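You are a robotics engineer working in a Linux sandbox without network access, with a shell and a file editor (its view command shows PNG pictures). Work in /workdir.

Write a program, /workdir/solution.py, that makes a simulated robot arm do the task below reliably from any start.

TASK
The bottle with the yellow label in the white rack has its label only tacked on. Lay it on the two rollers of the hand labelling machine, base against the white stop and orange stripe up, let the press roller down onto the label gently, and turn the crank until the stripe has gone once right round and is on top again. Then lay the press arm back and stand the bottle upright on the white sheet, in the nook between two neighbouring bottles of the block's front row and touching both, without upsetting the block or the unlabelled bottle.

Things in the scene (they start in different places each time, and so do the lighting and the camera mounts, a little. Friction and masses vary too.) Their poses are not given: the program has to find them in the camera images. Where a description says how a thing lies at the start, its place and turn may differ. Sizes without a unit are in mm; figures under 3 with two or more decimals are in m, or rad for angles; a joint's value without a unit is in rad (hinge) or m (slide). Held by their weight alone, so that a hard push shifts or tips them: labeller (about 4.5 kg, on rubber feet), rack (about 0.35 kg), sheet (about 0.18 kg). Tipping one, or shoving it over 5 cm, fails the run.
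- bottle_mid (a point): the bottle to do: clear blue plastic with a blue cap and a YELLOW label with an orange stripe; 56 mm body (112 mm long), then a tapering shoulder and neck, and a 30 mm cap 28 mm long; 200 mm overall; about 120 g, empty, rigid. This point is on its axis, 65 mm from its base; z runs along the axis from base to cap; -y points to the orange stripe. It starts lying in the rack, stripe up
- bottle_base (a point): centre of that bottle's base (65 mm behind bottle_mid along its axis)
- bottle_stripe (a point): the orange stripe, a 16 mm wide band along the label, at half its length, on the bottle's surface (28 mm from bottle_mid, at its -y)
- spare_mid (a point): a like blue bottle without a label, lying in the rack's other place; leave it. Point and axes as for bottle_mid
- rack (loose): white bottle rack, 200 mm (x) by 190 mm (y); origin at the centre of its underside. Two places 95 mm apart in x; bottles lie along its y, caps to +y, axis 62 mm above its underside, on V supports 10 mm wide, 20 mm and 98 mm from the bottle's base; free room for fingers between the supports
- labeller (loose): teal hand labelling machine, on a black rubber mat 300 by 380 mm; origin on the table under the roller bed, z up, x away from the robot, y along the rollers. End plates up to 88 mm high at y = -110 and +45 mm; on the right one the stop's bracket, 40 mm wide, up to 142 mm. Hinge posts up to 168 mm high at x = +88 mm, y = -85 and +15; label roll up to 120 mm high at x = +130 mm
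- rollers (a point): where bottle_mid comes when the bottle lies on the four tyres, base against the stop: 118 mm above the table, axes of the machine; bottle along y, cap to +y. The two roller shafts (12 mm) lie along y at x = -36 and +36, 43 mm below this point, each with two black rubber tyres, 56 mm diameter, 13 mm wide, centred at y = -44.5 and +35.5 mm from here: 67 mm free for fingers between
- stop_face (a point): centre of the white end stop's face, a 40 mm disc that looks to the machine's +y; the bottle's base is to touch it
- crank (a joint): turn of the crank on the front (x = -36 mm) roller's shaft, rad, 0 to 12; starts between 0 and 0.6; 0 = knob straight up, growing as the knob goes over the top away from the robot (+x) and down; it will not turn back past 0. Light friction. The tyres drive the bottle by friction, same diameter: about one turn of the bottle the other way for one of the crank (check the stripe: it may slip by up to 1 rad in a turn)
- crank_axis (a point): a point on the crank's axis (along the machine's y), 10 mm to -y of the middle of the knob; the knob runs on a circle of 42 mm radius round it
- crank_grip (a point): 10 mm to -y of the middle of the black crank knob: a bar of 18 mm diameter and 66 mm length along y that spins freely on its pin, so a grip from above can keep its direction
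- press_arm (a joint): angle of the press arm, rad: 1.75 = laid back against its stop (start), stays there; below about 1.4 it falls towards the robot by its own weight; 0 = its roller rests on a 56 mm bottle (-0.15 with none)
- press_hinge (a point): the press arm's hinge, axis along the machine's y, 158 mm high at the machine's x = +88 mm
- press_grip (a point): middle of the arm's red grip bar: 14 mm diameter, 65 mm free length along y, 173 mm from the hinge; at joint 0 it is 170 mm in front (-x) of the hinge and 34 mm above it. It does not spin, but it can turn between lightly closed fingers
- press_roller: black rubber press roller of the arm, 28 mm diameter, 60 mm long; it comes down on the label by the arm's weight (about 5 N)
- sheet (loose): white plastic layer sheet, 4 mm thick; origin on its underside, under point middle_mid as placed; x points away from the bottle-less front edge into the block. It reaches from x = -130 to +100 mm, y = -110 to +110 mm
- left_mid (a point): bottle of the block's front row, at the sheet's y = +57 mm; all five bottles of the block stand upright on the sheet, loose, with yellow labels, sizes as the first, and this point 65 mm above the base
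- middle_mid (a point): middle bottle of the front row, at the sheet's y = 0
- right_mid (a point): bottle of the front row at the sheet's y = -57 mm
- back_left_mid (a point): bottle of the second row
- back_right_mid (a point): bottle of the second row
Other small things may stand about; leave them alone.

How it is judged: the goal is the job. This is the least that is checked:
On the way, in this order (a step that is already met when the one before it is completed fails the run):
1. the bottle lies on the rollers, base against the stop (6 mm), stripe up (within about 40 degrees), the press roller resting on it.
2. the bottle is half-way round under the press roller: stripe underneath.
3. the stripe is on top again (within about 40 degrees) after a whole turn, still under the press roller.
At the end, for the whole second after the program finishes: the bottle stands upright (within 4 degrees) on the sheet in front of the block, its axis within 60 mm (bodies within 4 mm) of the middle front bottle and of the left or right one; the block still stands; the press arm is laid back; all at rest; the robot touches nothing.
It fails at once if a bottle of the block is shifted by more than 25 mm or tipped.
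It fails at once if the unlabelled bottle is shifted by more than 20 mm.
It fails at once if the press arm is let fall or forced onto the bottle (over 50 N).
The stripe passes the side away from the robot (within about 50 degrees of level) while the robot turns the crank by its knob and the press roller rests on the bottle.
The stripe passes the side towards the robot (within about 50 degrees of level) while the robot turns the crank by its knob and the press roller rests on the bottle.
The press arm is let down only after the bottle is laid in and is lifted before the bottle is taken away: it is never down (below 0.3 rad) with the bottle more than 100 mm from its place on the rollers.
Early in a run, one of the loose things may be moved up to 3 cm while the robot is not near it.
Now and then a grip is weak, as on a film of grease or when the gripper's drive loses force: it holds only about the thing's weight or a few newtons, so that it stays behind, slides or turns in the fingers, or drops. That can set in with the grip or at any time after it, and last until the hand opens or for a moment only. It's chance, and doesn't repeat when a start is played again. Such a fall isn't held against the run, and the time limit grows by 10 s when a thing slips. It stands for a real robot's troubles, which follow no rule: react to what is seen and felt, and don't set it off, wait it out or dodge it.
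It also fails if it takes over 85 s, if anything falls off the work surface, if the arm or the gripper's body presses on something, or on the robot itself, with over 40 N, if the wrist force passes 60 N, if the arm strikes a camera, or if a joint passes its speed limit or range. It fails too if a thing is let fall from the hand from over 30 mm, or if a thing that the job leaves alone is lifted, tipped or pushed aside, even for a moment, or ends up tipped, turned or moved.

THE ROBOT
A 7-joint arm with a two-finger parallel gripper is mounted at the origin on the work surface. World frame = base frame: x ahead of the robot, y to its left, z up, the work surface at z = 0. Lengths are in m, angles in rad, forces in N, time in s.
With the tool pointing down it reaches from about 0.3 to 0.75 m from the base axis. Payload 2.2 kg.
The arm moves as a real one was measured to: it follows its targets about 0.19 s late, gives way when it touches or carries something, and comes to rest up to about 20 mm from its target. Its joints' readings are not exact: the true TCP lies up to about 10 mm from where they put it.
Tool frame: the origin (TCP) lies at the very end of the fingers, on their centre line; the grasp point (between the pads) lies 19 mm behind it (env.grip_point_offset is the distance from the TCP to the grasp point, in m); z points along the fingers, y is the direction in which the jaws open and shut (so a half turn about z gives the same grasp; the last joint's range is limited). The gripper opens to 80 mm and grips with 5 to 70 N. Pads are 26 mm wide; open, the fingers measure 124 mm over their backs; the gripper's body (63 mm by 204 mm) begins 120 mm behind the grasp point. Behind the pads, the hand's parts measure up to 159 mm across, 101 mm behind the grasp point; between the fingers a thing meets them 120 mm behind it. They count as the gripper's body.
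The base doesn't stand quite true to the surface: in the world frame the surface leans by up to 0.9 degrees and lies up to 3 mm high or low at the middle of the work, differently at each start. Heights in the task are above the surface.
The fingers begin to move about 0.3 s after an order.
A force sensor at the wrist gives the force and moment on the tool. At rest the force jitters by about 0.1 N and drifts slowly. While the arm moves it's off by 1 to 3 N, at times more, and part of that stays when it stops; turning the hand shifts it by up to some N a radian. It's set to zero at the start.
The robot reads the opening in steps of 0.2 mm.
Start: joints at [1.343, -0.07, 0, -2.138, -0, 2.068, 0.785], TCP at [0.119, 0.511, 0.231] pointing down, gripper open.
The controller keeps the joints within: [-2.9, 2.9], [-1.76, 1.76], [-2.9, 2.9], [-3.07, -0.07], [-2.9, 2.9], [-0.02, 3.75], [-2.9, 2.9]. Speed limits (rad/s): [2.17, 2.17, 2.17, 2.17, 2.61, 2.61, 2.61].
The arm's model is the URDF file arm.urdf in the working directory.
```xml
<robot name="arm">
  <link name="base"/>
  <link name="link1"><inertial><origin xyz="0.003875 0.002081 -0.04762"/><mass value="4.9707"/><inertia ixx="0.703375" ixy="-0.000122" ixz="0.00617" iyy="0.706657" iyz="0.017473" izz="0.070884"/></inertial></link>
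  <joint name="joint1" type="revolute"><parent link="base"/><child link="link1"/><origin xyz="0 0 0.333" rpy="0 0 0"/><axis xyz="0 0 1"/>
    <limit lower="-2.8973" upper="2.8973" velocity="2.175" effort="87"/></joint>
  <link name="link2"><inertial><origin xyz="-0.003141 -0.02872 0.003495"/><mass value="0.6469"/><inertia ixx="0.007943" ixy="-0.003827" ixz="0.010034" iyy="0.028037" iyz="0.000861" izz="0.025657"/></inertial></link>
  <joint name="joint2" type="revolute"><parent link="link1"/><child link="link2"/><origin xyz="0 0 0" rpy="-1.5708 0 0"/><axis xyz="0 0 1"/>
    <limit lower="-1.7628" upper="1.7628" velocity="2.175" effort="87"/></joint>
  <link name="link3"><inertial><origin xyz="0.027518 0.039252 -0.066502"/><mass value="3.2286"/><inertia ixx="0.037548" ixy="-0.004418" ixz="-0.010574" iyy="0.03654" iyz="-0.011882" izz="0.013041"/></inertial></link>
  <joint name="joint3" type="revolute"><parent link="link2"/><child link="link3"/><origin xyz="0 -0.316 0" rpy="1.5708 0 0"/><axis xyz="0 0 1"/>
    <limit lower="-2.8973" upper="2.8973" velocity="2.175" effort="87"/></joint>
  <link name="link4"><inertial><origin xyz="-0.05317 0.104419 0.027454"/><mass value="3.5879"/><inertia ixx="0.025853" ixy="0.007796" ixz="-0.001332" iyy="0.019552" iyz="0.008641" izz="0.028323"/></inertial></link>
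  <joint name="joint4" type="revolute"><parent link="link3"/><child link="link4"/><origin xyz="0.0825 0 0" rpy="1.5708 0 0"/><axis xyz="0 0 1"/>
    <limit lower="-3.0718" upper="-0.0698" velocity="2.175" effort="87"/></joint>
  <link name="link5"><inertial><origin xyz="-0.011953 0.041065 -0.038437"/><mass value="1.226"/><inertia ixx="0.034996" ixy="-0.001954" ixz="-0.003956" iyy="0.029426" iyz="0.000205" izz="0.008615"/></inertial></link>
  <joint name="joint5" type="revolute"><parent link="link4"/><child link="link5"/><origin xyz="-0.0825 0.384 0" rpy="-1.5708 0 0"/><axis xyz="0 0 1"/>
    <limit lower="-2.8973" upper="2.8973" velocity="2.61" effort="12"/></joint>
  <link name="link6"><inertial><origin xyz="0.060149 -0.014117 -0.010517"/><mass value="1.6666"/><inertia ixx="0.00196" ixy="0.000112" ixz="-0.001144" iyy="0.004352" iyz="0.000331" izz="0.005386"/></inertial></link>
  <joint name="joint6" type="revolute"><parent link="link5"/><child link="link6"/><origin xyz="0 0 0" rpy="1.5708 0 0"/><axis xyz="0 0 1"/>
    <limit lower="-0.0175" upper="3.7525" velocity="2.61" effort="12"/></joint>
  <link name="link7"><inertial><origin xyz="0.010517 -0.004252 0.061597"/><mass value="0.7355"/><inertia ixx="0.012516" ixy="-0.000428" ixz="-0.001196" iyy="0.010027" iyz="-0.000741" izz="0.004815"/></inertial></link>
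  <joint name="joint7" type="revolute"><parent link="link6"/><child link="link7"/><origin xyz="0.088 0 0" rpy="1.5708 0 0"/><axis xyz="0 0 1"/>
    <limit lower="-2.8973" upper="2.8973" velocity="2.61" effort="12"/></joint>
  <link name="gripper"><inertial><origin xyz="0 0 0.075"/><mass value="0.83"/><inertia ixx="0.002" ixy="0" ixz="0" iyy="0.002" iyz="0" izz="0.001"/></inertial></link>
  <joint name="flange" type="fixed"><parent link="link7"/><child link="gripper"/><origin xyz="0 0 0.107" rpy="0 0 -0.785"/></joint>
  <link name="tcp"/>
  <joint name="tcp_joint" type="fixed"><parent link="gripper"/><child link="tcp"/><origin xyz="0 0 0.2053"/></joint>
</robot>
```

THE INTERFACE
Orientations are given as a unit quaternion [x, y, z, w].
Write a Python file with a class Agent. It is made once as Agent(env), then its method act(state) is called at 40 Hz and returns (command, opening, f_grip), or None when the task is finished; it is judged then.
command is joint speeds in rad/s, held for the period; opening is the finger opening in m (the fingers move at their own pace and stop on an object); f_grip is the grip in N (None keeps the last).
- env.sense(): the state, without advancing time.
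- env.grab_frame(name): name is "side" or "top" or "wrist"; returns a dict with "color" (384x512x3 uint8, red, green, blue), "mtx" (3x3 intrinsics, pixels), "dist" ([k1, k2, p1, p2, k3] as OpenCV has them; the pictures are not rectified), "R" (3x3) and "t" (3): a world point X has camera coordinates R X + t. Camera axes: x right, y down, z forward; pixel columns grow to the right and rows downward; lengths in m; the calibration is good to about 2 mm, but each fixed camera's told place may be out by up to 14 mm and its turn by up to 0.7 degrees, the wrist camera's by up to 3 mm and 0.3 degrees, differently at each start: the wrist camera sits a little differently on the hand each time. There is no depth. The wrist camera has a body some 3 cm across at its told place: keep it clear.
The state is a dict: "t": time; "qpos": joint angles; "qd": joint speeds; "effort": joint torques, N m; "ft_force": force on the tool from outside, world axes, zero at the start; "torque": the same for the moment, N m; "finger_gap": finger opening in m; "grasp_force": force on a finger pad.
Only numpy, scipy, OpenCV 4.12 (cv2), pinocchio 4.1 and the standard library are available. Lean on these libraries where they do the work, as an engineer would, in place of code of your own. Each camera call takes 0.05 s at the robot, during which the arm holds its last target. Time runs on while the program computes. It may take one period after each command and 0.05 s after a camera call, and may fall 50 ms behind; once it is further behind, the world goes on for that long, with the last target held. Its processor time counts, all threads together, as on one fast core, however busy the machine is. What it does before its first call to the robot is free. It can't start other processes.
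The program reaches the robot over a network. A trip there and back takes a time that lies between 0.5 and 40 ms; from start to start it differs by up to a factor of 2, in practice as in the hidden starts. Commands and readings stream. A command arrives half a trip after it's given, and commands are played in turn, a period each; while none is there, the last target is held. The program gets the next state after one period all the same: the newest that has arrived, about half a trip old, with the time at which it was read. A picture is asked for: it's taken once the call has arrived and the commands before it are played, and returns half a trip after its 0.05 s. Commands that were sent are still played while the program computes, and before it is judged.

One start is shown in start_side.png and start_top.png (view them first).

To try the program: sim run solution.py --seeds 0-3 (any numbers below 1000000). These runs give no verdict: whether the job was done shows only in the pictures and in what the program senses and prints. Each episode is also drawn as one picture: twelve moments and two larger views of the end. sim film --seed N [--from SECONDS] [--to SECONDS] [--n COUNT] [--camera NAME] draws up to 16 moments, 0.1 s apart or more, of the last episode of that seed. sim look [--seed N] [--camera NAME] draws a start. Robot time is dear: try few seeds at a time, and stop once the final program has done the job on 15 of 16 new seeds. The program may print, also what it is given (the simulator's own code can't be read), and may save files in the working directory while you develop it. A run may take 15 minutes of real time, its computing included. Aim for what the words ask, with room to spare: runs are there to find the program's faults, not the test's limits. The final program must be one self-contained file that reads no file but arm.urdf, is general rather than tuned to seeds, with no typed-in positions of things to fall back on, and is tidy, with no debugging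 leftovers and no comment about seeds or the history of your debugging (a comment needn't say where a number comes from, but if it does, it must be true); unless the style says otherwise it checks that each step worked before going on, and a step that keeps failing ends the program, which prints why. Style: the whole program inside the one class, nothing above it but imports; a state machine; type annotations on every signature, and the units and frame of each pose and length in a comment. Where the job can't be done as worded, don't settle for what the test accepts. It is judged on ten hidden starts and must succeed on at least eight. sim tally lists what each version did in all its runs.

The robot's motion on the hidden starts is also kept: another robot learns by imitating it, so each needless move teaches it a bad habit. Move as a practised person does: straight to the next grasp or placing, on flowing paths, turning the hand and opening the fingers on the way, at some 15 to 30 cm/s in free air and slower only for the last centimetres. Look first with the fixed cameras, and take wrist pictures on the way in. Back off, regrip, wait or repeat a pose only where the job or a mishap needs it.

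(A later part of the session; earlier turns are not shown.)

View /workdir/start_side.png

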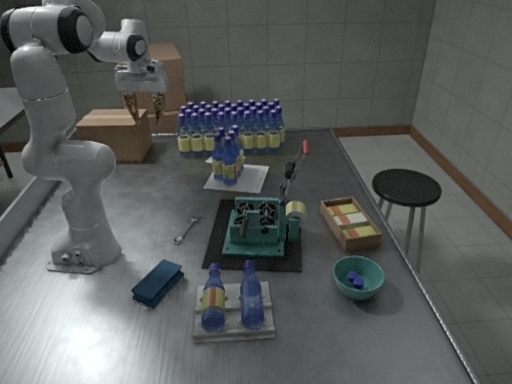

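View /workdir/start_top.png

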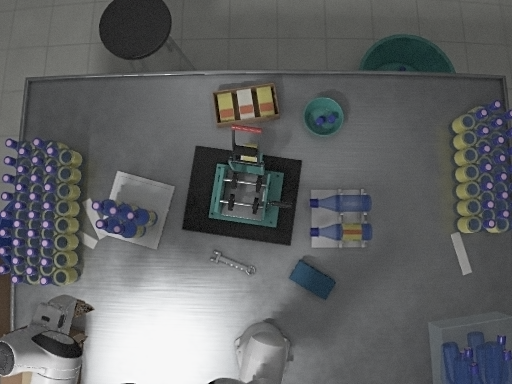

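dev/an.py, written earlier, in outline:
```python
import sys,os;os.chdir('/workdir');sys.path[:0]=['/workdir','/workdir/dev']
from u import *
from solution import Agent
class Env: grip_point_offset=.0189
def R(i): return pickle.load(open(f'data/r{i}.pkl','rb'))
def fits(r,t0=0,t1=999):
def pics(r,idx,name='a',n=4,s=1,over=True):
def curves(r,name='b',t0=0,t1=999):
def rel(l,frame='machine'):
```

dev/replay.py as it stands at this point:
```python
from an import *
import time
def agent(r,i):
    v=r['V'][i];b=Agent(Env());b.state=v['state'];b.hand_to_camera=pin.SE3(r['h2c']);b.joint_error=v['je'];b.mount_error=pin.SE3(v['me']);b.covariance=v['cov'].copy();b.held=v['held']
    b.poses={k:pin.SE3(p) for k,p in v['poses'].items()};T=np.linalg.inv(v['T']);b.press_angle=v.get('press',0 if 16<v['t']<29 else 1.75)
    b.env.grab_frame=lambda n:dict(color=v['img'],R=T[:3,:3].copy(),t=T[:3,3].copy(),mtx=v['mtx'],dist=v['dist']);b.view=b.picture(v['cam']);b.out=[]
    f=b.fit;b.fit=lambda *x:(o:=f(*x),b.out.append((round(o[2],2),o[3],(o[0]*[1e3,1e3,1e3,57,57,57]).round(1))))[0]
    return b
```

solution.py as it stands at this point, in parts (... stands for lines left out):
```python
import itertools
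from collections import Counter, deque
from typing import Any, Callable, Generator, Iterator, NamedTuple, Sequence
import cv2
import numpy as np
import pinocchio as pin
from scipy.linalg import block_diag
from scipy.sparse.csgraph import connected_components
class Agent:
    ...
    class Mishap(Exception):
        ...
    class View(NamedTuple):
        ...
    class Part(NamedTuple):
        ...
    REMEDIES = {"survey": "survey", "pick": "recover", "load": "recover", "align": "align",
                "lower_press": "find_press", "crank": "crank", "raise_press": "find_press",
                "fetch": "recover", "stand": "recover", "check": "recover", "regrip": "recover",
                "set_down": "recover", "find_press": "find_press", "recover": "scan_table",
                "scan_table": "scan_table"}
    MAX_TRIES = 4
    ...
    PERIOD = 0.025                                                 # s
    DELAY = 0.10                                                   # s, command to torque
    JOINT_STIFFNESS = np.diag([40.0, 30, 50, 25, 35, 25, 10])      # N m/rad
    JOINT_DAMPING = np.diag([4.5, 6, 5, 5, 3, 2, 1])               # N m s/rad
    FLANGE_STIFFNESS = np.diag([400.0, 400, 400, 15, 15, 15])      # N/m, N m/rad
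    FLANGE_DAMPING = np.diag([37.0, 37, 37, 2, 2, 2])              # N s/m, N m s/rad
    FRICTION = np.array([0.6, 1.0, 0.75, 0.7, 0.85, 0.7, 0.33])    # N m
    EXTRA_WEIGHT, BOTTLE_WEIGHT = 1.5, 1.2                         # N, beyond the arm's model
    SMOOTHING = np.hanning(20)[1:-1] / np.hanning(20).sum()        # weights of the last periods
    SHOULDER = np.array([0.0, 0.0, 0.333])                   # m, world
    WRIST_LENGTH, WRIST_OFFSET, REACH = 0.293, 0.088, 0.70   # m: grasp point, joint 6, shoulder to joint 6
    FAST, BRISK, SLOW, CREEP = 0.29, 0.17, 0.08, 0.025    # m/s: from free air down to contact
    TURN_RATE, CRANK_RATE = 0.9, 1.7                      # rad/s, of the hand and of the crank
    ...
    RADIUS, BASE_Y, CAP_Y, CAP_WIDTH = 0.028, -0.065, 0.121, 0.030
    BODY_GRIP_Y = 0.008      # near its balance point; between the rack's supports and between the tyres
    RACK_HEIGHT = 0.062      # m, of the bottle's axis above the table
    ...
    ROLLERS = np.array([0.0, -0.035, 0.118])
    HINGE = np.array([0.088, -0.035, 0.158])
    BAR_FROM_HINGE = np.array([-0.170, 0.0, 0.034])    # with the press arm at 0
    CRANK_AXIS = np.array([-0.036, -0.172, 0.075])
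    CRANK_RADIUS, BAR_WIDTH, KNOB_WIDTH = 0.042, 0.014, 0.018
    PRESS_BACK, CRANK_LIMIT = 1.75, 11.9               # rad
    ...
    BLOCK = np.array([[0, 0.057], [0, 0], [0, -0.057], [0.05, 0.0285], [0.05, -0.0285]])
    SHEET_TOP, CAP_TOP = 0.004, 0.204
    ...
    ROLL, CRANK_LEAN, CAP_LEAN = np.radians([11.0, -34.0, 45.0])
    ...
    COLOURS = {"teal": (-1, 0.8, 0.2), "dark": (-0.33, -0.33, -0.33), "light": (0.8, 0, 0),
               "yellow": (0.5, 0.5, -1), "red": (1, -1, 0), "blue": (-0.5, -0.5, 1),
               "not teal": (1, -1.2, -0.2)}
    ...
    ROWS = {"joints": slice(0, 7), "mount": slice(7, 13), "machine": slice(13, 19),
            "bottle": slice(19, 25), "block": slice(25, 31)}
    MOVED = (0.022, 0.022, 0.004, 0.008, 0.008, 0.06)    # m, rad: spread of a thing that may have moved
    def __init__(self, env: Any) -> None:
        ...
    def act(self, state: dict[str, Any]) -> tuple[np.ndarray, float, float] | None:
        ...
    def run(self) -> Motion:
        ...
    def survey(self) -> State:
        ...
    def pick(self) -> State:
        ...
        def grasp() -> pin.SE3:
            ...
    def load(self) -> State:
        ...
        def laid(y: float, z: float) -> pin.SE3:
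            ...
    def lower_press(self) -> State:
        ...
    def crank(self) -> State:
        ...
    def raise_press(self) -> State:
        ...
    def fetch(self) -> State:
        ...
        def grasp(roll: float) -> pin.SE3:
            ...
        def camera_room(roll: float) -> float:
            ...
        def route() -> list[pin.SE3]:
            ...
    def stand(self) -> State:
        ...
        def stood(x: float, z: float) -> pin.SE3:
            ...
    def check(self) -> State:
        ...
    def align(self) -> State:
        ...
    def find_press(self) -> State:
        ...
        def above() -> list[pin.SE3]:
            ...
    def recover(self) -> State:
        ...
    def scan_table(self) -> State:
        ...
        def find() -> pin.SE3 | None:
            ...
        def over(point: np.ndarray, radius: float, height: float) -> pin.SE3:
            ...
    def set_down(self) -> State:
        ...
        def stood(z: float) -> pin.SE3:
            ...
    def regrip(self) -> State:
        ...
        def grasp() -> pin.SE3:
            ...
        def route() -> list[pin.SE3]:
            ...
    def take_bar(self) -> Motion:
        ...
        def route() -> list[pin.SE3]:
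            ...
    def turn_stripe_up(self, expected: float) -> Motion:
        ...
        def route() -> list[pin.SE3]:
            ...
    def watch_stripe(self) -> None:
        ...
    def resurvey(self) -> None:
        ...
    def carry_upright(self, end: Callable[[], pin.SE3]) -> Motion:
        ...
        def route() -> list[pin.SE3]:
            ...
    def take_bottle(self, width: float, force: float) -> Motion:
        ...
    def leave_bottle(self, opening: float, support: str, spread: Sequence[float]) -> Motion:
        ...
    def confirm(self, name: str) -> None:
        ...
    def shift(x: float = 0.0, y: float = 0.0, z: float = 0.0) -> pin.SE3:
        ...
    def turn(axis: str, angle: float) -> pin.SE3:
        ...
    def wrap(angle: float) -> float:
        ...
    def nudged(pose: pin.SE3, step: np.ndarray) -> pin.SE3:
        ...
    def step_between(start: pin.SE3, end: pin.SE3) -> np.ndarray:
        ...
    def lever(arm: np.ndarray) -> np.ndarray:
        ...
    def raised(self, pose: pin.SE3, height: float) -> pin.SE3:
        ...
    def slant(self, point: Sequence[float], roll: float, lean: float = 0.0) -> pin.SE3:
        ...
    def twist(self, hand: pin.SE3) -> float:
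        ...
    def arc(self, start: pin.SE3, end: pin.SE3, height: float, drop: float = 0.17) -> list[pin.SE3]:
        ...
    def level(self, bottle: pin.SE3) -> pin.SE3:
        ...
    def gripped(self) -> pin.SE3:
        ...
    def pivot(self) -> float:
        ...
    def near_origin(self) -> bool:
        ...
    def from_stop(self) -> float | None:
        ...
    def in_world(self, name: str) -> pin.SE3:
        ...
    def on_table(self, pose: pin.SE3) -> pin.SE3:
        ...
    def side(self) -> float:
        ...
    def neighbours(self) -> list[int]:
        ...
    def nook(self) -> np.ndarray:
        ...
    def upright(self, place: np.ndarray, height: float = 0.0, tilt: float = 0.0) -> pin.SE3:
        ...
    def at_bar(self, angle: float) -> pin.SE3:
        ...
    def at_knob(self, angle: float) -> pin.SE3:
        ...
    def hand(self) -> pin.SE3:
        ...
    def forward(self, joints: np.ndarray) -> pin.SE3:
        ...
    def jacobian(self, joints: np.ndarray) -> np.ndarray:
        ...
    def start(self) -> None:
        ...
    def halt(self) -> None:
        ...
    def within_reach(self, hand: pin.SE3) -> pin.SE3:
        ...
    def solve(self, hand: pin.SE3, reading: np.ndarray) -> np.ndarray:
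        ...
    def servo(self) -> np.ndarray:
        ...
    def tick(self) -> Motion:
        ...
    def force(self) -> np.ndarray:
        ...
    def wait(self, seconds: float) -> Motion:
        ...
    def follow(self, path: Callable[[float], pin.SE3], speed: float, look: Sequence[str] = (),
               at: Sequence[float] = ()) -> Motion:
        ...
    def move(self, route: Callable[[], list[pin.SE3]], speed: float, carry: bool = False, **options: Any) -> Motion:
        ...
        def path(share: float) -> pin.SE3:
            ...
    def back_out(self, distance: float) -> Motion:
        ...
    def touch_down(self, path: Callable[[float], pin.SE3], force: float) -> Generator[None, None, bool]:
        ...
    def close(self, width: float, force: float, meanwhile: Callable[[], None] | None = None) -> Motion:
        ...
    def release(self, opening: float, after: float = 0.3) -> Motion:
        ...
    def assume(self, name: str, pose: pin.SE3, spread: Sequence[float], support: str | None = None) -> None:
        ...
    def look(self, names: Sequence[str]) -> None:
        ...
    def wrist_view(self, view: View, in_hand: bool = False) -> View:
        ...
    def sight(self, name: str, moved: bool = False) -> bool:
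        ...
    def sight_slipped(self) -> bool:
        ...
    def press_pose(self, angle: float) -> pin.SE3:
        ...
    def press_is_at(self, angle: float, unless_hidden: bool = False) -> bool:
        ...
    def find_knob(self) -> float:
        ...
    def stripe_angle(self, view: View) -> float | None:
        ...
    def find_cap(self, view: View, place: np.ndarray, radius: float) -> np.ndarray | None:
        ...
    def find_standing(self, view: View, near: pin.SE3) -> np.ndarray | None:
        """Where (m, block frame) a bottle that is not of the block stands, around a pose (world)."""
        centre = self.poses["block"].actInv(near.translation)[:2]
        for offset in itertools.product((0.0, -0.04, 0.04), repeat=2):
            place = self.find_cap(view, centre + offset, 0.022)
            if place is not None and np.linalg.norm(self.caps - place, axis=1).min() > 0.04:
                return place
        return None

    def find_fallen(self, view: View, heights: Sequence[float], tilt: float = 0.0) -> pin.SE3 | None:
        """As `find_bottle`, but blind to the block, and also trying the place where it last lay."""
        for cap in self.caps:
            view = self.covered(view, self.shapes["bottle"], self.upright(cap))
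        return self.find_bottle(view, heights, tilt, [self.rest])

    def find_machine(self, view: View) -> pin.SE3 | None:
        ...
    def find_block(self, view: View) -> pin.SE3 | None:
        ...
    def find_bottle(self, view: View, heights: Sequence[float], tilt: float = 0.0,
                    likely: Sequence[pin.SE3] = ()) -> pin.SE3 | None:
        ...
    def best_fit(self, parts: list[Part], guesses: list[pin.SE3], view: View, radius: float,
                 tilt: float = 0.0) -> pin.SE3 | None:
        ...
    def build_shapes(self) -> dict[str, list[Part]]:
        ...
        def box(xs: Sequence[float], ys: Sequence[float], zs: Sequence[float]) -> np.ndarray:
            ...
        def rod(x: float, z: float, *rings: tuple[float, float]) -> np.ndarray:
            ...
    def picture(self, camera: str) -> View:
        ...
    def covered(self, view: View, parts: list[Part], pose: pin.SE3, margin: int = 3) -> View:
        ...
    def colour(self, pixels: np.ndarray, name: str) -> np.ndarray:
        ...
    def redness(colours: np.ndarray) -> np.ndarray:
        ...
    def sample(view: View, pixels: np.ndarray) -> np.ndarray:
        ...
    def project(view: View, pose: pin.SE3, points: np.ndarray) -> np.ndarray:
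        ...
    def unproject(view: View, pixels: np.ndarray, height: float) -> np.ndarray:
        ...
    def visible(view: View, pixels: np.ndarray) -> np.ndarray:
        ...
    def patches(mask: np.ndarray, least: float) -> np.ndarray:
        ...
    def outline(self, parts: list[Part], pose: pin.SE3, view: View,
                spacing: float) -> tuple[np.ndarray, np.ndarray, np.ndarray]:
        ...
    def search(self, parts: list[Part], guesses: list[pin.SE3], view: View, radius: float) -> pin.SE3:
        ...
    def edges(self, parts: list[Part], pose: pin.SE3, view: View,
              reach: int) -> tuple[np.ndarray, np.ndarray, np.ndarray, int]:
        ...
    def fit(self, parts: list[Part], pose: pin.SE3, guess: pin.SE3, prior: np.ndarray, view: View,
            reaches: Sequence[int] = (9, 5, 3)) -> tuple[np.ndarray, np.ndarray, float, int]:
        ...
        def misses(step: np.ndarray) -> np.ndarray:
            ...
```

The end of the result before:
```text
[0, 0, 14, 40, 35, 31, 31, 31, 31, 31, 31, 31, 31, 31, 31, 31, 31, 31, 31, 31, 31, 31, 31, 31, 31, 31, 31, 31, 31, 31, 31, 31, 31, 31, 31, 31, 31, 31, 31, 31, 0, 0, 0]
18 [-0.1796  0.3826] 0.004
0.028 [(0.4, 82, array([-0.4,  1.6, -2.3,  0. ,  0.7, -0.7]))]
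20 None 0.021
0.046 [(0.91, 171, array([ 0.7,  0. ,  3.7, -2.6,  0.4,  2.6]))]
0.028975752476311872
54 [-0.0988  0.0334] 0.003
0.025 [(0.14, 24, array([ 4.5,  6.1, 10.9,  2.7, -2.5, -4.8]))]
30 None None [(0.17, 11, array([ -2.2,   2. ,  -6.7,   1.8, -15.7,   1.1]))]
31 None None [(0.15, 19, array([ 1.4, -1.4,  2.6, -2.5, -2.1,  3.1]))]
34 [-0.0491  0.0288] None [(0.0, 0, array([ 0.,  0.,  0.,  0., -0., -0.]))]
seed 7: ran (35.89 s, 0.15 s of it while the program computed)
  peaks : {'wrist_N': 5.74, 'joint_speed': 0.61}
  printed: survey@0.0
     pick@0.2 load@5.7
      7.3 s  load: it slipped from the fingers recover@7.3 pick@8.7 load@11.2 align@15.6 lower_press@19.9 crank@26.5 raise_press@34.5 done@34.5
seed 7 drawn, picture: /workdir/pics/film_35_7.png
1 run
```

```bash
cd /workdir && python3 - <<'P'
s=open('solution.py').read()
def rep(a,b,n=1):
    global s
    assert s.count(a)==n,(a,s.count(a));s=s.replace(a,b)
rep('''            if place is not None and np.linalg.norm(self.caps - place, axis=1).min() > 0.04:''','''            if place is not None and 0.04 < np.linalg.norm(self.caps - place, axis=1).min() < 0.15:''')
rep("Where (m, block frame) a bottle that is not of the block stands, around a pose (world).","Where (m, block frame) a further bottle stands by the block, searching round a pose (world).")
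rep("tilt, [self.rest])","tilt, [self.rest, self.rest * self.shift(y=0.025)])")
open('solution.py','w').write(s)
P
cd dev; python3 -c "
from an import *; r=R(7); fits(r,6,40); 
idx=[i for i,v in enumerate(r['V']) if 6.3<v['t']<40];print(len(idx)); pics(r,idx[:20],'a');pics(r,idx[20:],'c');curves(r,'d',5,40)
from replay import *
for i,v in enumerate(r['V']):
  if v['t']>15:
    b=agent(r,i);w=b.wrist_view(b.view) if v['cam']=='wrist' else b.view._replace(camera=pin.SE3(v['T']));print(i,round(v['t'],1),v['cam'],round(v['crank'],2),b.stripe_angle(w))
"
```

```text
 5  6.03 s4  bottle H sh 0.86 n 247 [ 0.2 -0.1  0.5] [-0.1 -1.6  0. ] chi 9 sd [0.2 0.1 0.2 0.2 0.2 0.1]
 6  6.28 s4  bottle H sh 0.85 n 229 [ 0.  -0.1  0.5] [ 0.  -1.2  0. ] chi 5 sd [0.2 0.1 0.3 0.2 0.2 0.1]
 7  6.51 s4  bottle H sh 0.84 n 246 [-0.  0. -0.] [-0.  -0.5 -0. ] chi 1 sd [0.2 0.1 0.2 0.2 0.2 0.1]
 8  6.73 s4  bottle H sh 0.84 n 244 [-0.  0. -0.] [-0.  -0.2 -0. ] chi 0 sd [0.2 0.1 0.2 0.1 0.2 0.1]
 9  6.96 s4  bottle H sh 0.03 n   8 [2.  1.2 1.4] [ 0.1 -0.3  0. ] chi 9 sd [0.5 0.3 1.1 0.2 0.5 0.2]
 9  6.96 s4  bottle H sh 0.20 n  64 [-3.3  0.8  1.5] [ 1.   2.7 -1.2] chi 4 sd [0.3 0.2 1.9 0.7 0.4 0.6]
10  7.18 s4  bottle H sh 0.03 n   8 [0.8 2.3 1.4] [ 0.1 -0.2  0.1] chi 18 sd [0.5 0.3 1.1 0.2 0.5 0.2]
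10  7.18 s4  bottle H sh 0.13 n  22 [ 0.1 -2.4  0.1] [ 1.  -2.1 -0.5] chi 3 sd [1.  0.5 3.9 0.7 0.9 0.8]
11  8.32 s4  machine  sh 0.81 n  80 [-14.8  -9.9   2.3] [ 0.  -0.  -0.1] chi 1 sd [0.6 0.3 1.7 0.5 0.5 0.2]
11  8.32 s4  part     sh 0.00 n   0 [0. 0. 0.] [0. 0. 0.] chi 0 sd [5.  5.  0.1 0.  0.  0. ]
11  8.32 s4  part     sh 0.00 n   0 [0. 0. 0.] [0. 0. 0.] chi 0 sd [5.  5.  0.1 0.  0.  0. ]
11  8.32 s4  bottle   sh 0.65 n  73 [ 2.9 -1.3 21.4] [-16.7 -11.5   4.2] chi 4 sd [0.3 0.7 1.6 1.3 1.7 0.4]
12  8.67 s4  machine  sh 0.83 n  84 [0.  0.  0.3] [0.1 0.  0. ] chi 0 sd [0.5 0.2 1.6 0.5 0.5 0.1]
12  8.67 s4  part     sh 0.40 n   8 [-2.6  0.1 -0. ] [-0. -0. -0.] chi 0 sd [0.7 0.5 0.1 0.  0.  0. ]
12  8.67 s4  part     sh 0.00 n   0 [0. 0. 0.] [0. 0. 0.] chi 0 sd [5.  5.  0.1 0.  0.  0. ]
12  8.67 s4  part     sh 0.43 n   9 [-0.8  1.1 -0. ] [-0. -0.  0.] chi 0 sd [0.6 0.7 0.1 0.  0.  0. ]
12  8.67 s4  bottle   sh 0.76 n 132 [  1.   -4.5 -11.9] [-16.3 -12.4   1.3] chi 3 sd [0.2 0.6 1.1 1.  1.6 0.3]
13  9.32 s5  bottle   sh 0.87 n 173 [-0.4  0.   0.4] [ 0.  -2.   0.6] chi 1 sd [0.2 0.4 0.8 0.7 0.8 0.3]
14  9.82 s6  bottle   sh 0.88 n 247 [0.3 0.6 0.6] [-0.4 -0.2  0.1] chi 1 sd [0.1 0.3 0.4 0.3 0.4 0.2]
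15 11.62 s8  bottle H sh 0.80 n 207 [ 0.5 -0.7 -0.8] [-0.4 -0.5 -0.4] chi 1 sd [0.2 0.1 0.3 0.3 0.2 0.1]
16 12.72 s8  bottle H sh 0.82 n 212 [ 0.1 -0.  -0.2] [-0.   0.1  0. ] chi 0 sd [0.2 0.1 0.3 0.2 0.2 0.1]
16 12.72 s8  machineH sh 0.97 n 108 [ 1.5 -0.8 -0.1] [-0.1  0.  -0.1] chi 3 sd [0.3 0.3 1.2 0.4 0.3 0.1]
17 13.15 s8  bottle H sh 0.83 n 216 [-0.1  0.   0.1] [-0.  -0.2 -0. ] chi 0 sd [0.2 0.1 0.3 0.2 0.2 0.1]
17 13.15 s8  machineH sh 0.69 n 170 [0.2 0.5 1.7] [ 0.4 -0.3 -0.1] chi 3 sd [0.2 0.3 0.7 0.2 0.2 0.1]
18 13.47 s8  bottle H sh 0.79 n 205 [ 0.1  0.  -0.2] [-0.   0.2  0. ] chi 0 sd [0.2 0.1 0.3 0.2 0.2 0.1]
18 13.47 s8  machineH sh 0.70 n 165 [-0.6 -0.  -0.2] [-0.1  0.1  0. ] chi 1 sd [0.2 0.2 0.4 0.1 0.2 0.1]
19 13.85 s9  bottle H sh 0.75 n 196 [-0.2 -0.1  0.3] [ 0.  -0.2  0. ] chi 0 sd [0.2 0.1 0.3 0.2 0.2 0.1]
19 13.85 s9  machineH sh 0.77 n 155 [-0.3  0.1  0.1] [ 0.1 -0.  -0. ] chi 0 sd [0.2 0.2 0.3 0.1 0.1 0.1]
20 15.61 s11 bottle   sh 0.80 n 257 [-1.6  0.7 -0.5] [-0.6 -2.9 -0.1] chi 1 sd [0.1 0.2 0.3 0.3 0.3 0.1]
21 16.21 s13 machine  sh 0.75 n 220 [-0.4 -0.2 -0.2] [-0.  -0.1 -0. ] chi 2 sd [0.1 0.1 0.3 0.1 0.1 0.1]
22 16.73 s13 machine  sh 0.73 n 249 [-0.6  0.4 -0.3] [-0.  -0.1  0. ] chi 2 sd [0.2 0.2 0.4 0.1 0.1 0.1]
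23 17.96 s14 machine  sh 0.80 n 163 [-2.5 -2.3 -1.9] [-0.1 -0.   0.6] chi 0 sd [0.8 0.7 3.9 0.5 0.7 0.3]
23 17.96 s14 block    sh 1.00 n  50 [-0.1 -0.  -0. ] [ 0.  -0.   0.5] chi 0 sd [1.4 3.2 6.4 0.3 0.3 1.2]
27 20.94 s16 machine  sh 0.82 n 228 [-0.4 -0.4 -0.5] [-0.1 -0.   0. ] chi 2 sd [0.2 0.2 0.4 0.1 0.1 0.1]
28 21.52 s17 machine  sh 0.81 n 225 [-0.4 -0.6 -0.4] [-0.1 -0.   0. ] chi 2 sd [0.2 0.2 0.4 0.1 0.1 0.1]
29 27.04 s22 machine  sh 0.64 n 203 [-0.4 -0.3  0.2] [ 0.1 -0.  -0. ] chi 2 sd [0.2 0.2 0.3 0.1 0.1 0.1]
30 27.60 s22 machine  sh 0.72 n 234 [-0.   0.2 -0.1] [-0. -0. -0.] chi 0 sd [0.1 0.2 0.3 0.1 0.1 0.1]
31 28.85 s23 machine  sh 0.83 n 171 [ 0.2 -0.5 -0.9] [ 0.  -0.  -0.1] chi 0 sd [0.8 0.7 3.9 0.5 0.7 0.3]
31 28.85 s23 block    sh 1.00 n  50 [-0.1  0.   0. ] [ 0.  -0.  -0.7] chi 0 sd [1.4 3.1 6.4 0.3 0.3 1.2]
29
20 15.6 wrist 0.3 0.4537856055185257
21 16.2 wrist 0.3 0.5585053606381853
22 16.7 wrist 0.3 0.5235987755982988
23 18.0 top 0.15 0.4188790204786391
24 18.5 wrist 0.15 0.5235987755982988
25 18.8 wrist 0.15 0.48869219055841234
26 19.2 wrist 0.6 0.03490658503988659
27 20.9 wrist 0.6 -0.03490658503988659
28 21.5 wrist 0.6 -0.03490658503988659
29 27.0 wrist 0.6 None
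30 27.6 wrist 0.6 None
31 28.9 top 0.6 None
32 32.8 wrist 5.61 None
33 33.0 wrist 6.14 0.8377580409572782
34 33.4 wrist 6.5 0.4537856055185257
35 33.8 wrist 6.85 None
```

View /workdir/pics/a.png

View /workdir/pics/c.png

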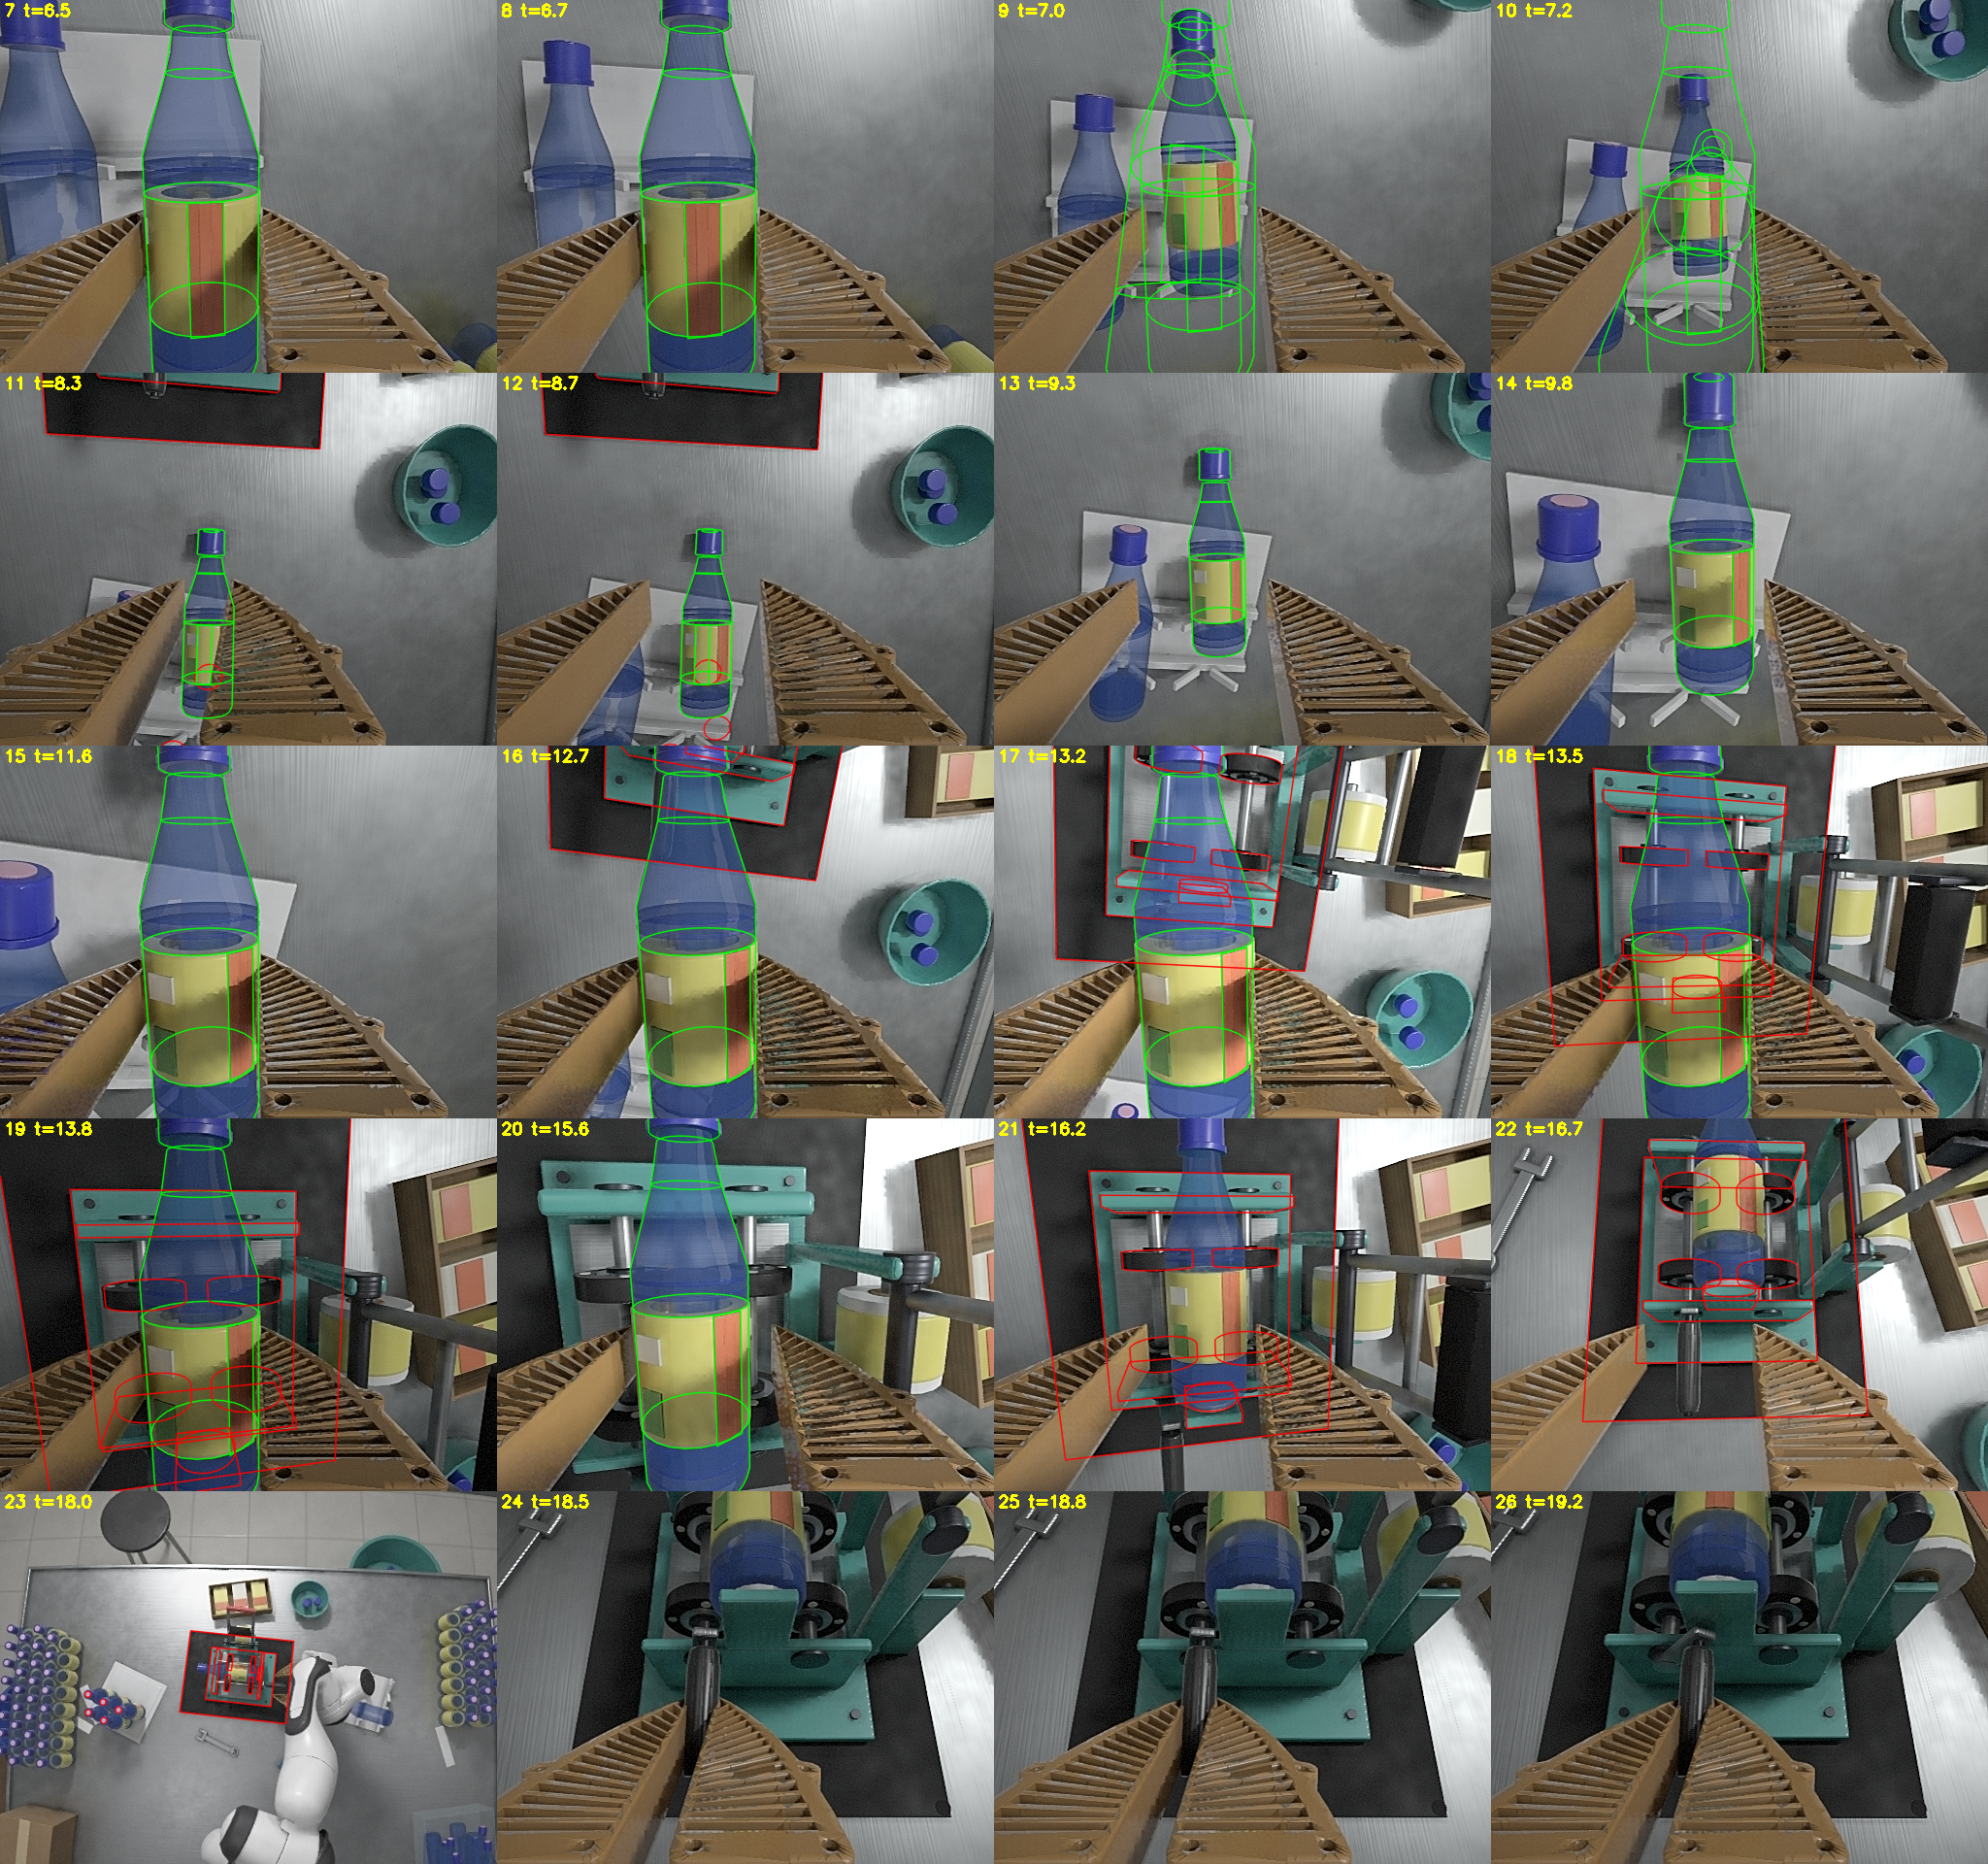

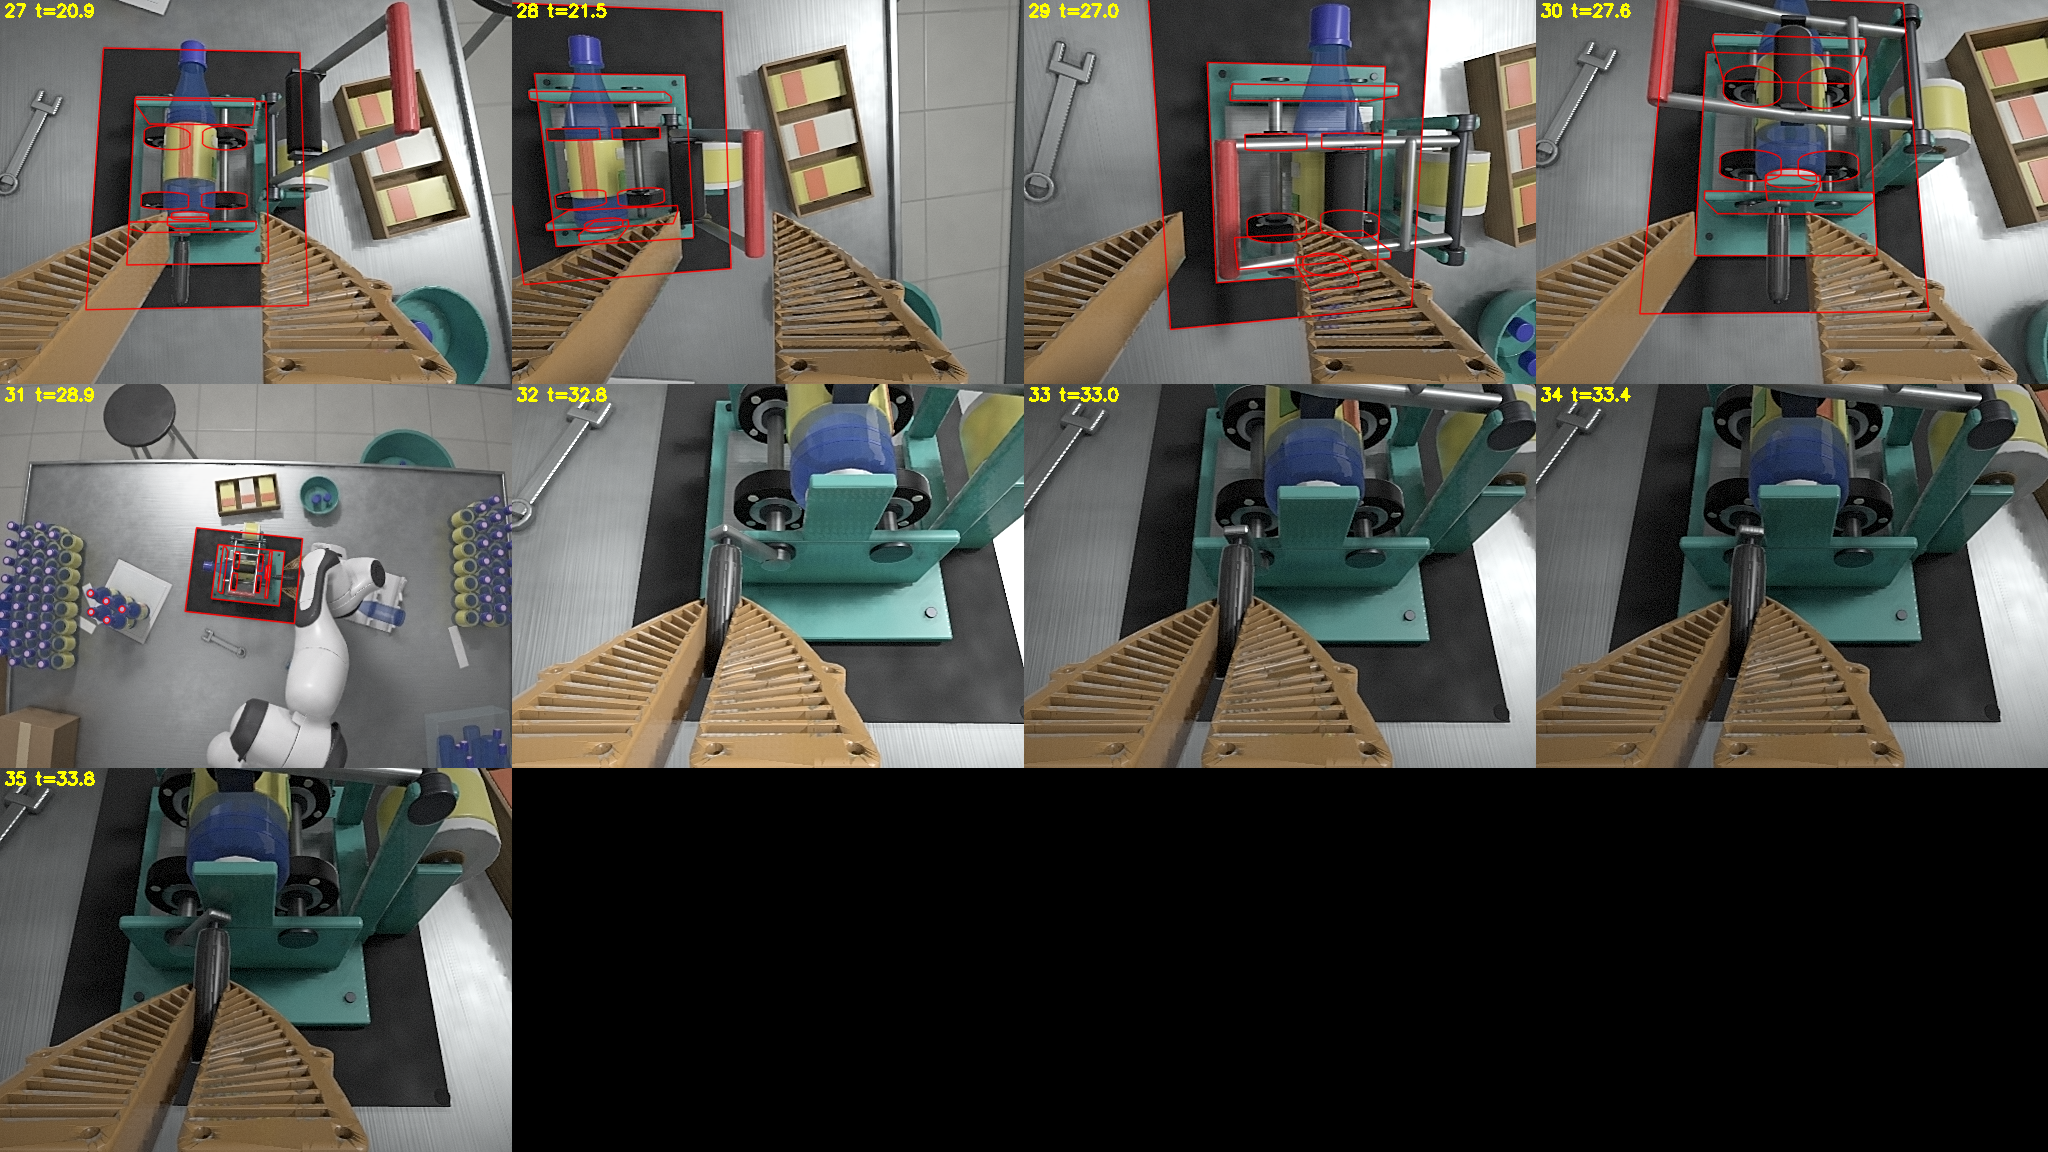

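```bash
cd /workdir/dev && python3 -c "
from replay import *
for s in range(1,8):
  r=R(s);L=r['L'];g=np.array([l['grasp_force'] for l in L]);t=np.array([l['t'] for l in L])
  runs=[];
  import itertools
  print(s,[(k,round(len(list(v))/40,1)) for k,v in itertools.groupby(np.round(g).astype(int)) if k>2 and 1][:0],[(k,round(n/40,1)) for k,n in [(k,len(list(v))) for k,v in itertools.groupby(np.round(g).astype(int))] if k>2 and n>2])
  o=[]
  for i,v in enumerate(r['V']):
    if v['press']==0 and v['crank']>3 or v['crank']>3 and v['press']>1 and len(o)<7:
      b=agent(r,i);w=b.wrist_view(b.view) if v['cam']=='wrist' else b.view._replace(camera=pin.SE3(v['T']));x=b.stripe_angle(w);o.append((round(v['crank'],2),x and round(x,2)))
  print('   start',[round(l['crank'],2) for l in L if l['crank_end']][:1],[(float(a),b) for a,b in o])
r=R(7);b=agent(r,34);b.press_angle=0
for lean in (-34,-38,-42):
  b.CRANK_LEAN=np.radians(lean);row=[]
  for ang in np.arange(-1.2,5.1,.4):
    cam=b.at_knob(ang)*b.hand_to_camera;v=b.view._replace(camera=cam,hidden=b.view.hidden*0);pose=b.poses['machine']*b.shift(*b.ROLLERS)
    v=b.covered(v,b.shapes['press'],b.press_pose(0),0);v=b.covered(v,b.shapes['machine'][4:5],b.poses['machine'],0)
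    n=[]
    for a_ in (1.,.6):
      P=np.c_[np.full(29,.028*np.sin(a_)),np.linspace(-.028,.028,29),np.full(29,.028*np.cos(a_))];n.append(int(2*b.visible(v,b.project(v,pose,P)).sum()))
    row.append('%.1f:%d/%d'%(ang,*n))
  print(lean,*row)
v=r['V'][31];c=b.project(agent(r,31).view._replace(camera=pin.SE3(v['T'])),pose,np.zeros((1,3)))[0].astype(int);print(v['T'][:3,3])
ims=[]
for s in (1,2,3,4,5,7):
  r=R(s);v=[v for v in r['V'] if v['cam']=='top'][-1];c=a.project(a.View(0,pin.SE3(v['T']),v['mtx'],v['dist'],0),pin.SE3(v['poses']['machine']),a.ROLLERS[None])[0].astype(int);ims.append(v['img'][c[1]-35:c[1]+35,c[0]-40:c[0]+40])
save('a',grid(ims,3),6)
"
```

```text
1 [] [(np.int64(40), 3.8), (np.int64(12), 3.2), (np.int64(25), 4.5), (np.int64(12), 2.8), (np.int64(65), 4.7)]
   start [np.float64(0.35)] [(5.37, None), (5.89, 0.77), (6.57, None), (6.57, None), (6.57, None), (6.57, 0.03), (6.57, -0.03)]
2 [] [(np.int64(40), 4.0), (np.int64(40), 2.1), (np.int64(40), 2.1), (np.int64(40), 2.1), (np.int64(12), 3.3), (np.int64(25), 4.4), (np.int64(12), 2.8), (np.int64(65), 4.6)]
   start [np.float64(0.3)] [(5.3, None), (5.83, 0.59), (6.33, None), (6.33, None), (6.33, None), (6.33, -0.03), (6.33, -0.1)]
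3 [] [(np.int64(40), 0.3), (np.int64(7), 0.1), (np.int64(40), 2.1), (np.int64(40), 1.4), (np.int64(12), 3.4), (np.int64(25), 4.5), (np.int64(12), 2.8), (np.int64(65), 4.6)]
   start [np.float64(0.3)] [(5.32, None), (5.84, 0.8), (6.52, None), (6.52, None), (6.52, None), (6.52, 0.0), (6.52, -0.03)]
4 [] [(np.int64(40), 3.7), (np.int64(12), 3.3), (np.int64(25), 4.5), (np.int64(12), 2.8), (np.int64(65), 4.6)]
   start [np.float64(0.55)] [(5.58, None), (6.05, 0.8), (6.4, 0.45), (6.75, None), (6.75, None), (6.75, None), (6.75, 0.03)]
5 [] [(np.int64(40), 3.7), (np.int64(12), 3.3), (np.int64(25), 4.6), (np.int64(12), 2.8), (np.int64(65), 4.5)]
   start [np.float64(0.1)] [(5.09, None), (5.55, 0.94), (5.99, 0.52), (6.4, None), (6.4, None), (6.4, None), (6.4, -0.03)]
6 [] [(np.int64(40), 0.2), (np.int64(31), 3.5), (np.int64(65), 0.1), (np.int64(5), 2.6), (np.int64(65), 0.3), (np.int64(41), 0.2), (np.int64(42), 0.1), (np.int64(41), 0.1), (np.int64(40), 1.8), (np.int64(65), 0.9), (np.int64(5), 3.5), (np.int64(65), 0.3), (np.int64(65), 1.8)]
   start [] []
7 [] [(np.int64(40), 0.2), (np.int64(15), 0.1), (np.int64(40), 0.3), (np.int64(5), 0.2), (np.int64(40), 3.9), (np.int64(25), 0.9), (np.int64(12), 3.4), (np.int64(25), 4.6)]
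   start [np.float64(0.15)] [(5.61, None), (6.14, 0.84), (6.5, 0.45), (6.85, None)]
-34 -1.2:2/0 -0.8:18/10 -0.4:30/12 0.0:34/12 0.4:30/20 0.8:18/10 1.2:2/0 1.6:0/0 2.0:0/0 2.4:0/0 2.8:0/0 3.2:0/0 3.6:0/0 4.0:0/0 4.4:0/0 4.8:0/0
-38 -1.2:10/0 -0.8:28/12 -0.4:32/12 0.0:44/16 0.4:40/24 0.8:28/18 1.2:10/0 1.6:0/0 2.0:0/0 2.4:0/0 2.8:0/0 3.2:0/0 3.6:0/0 4.0:0/0 4.4:0/0 4.8:0/0
-42 -1.2:18/6 -0.8:30/12 -0.4:36/14 0.0:58/16 0.4:54/24 0.8:40/28 1.2:18/6 1.6:0/0 2.0:0/0 2.4:0/0 2.8:0/0 3.2:0/0 3.6:0/0 4.0:0/0 4.4:0/0 4.8:0/0
[ 0.3525 -0.0307  1.3344]
```

View /workdir/pics/a.png

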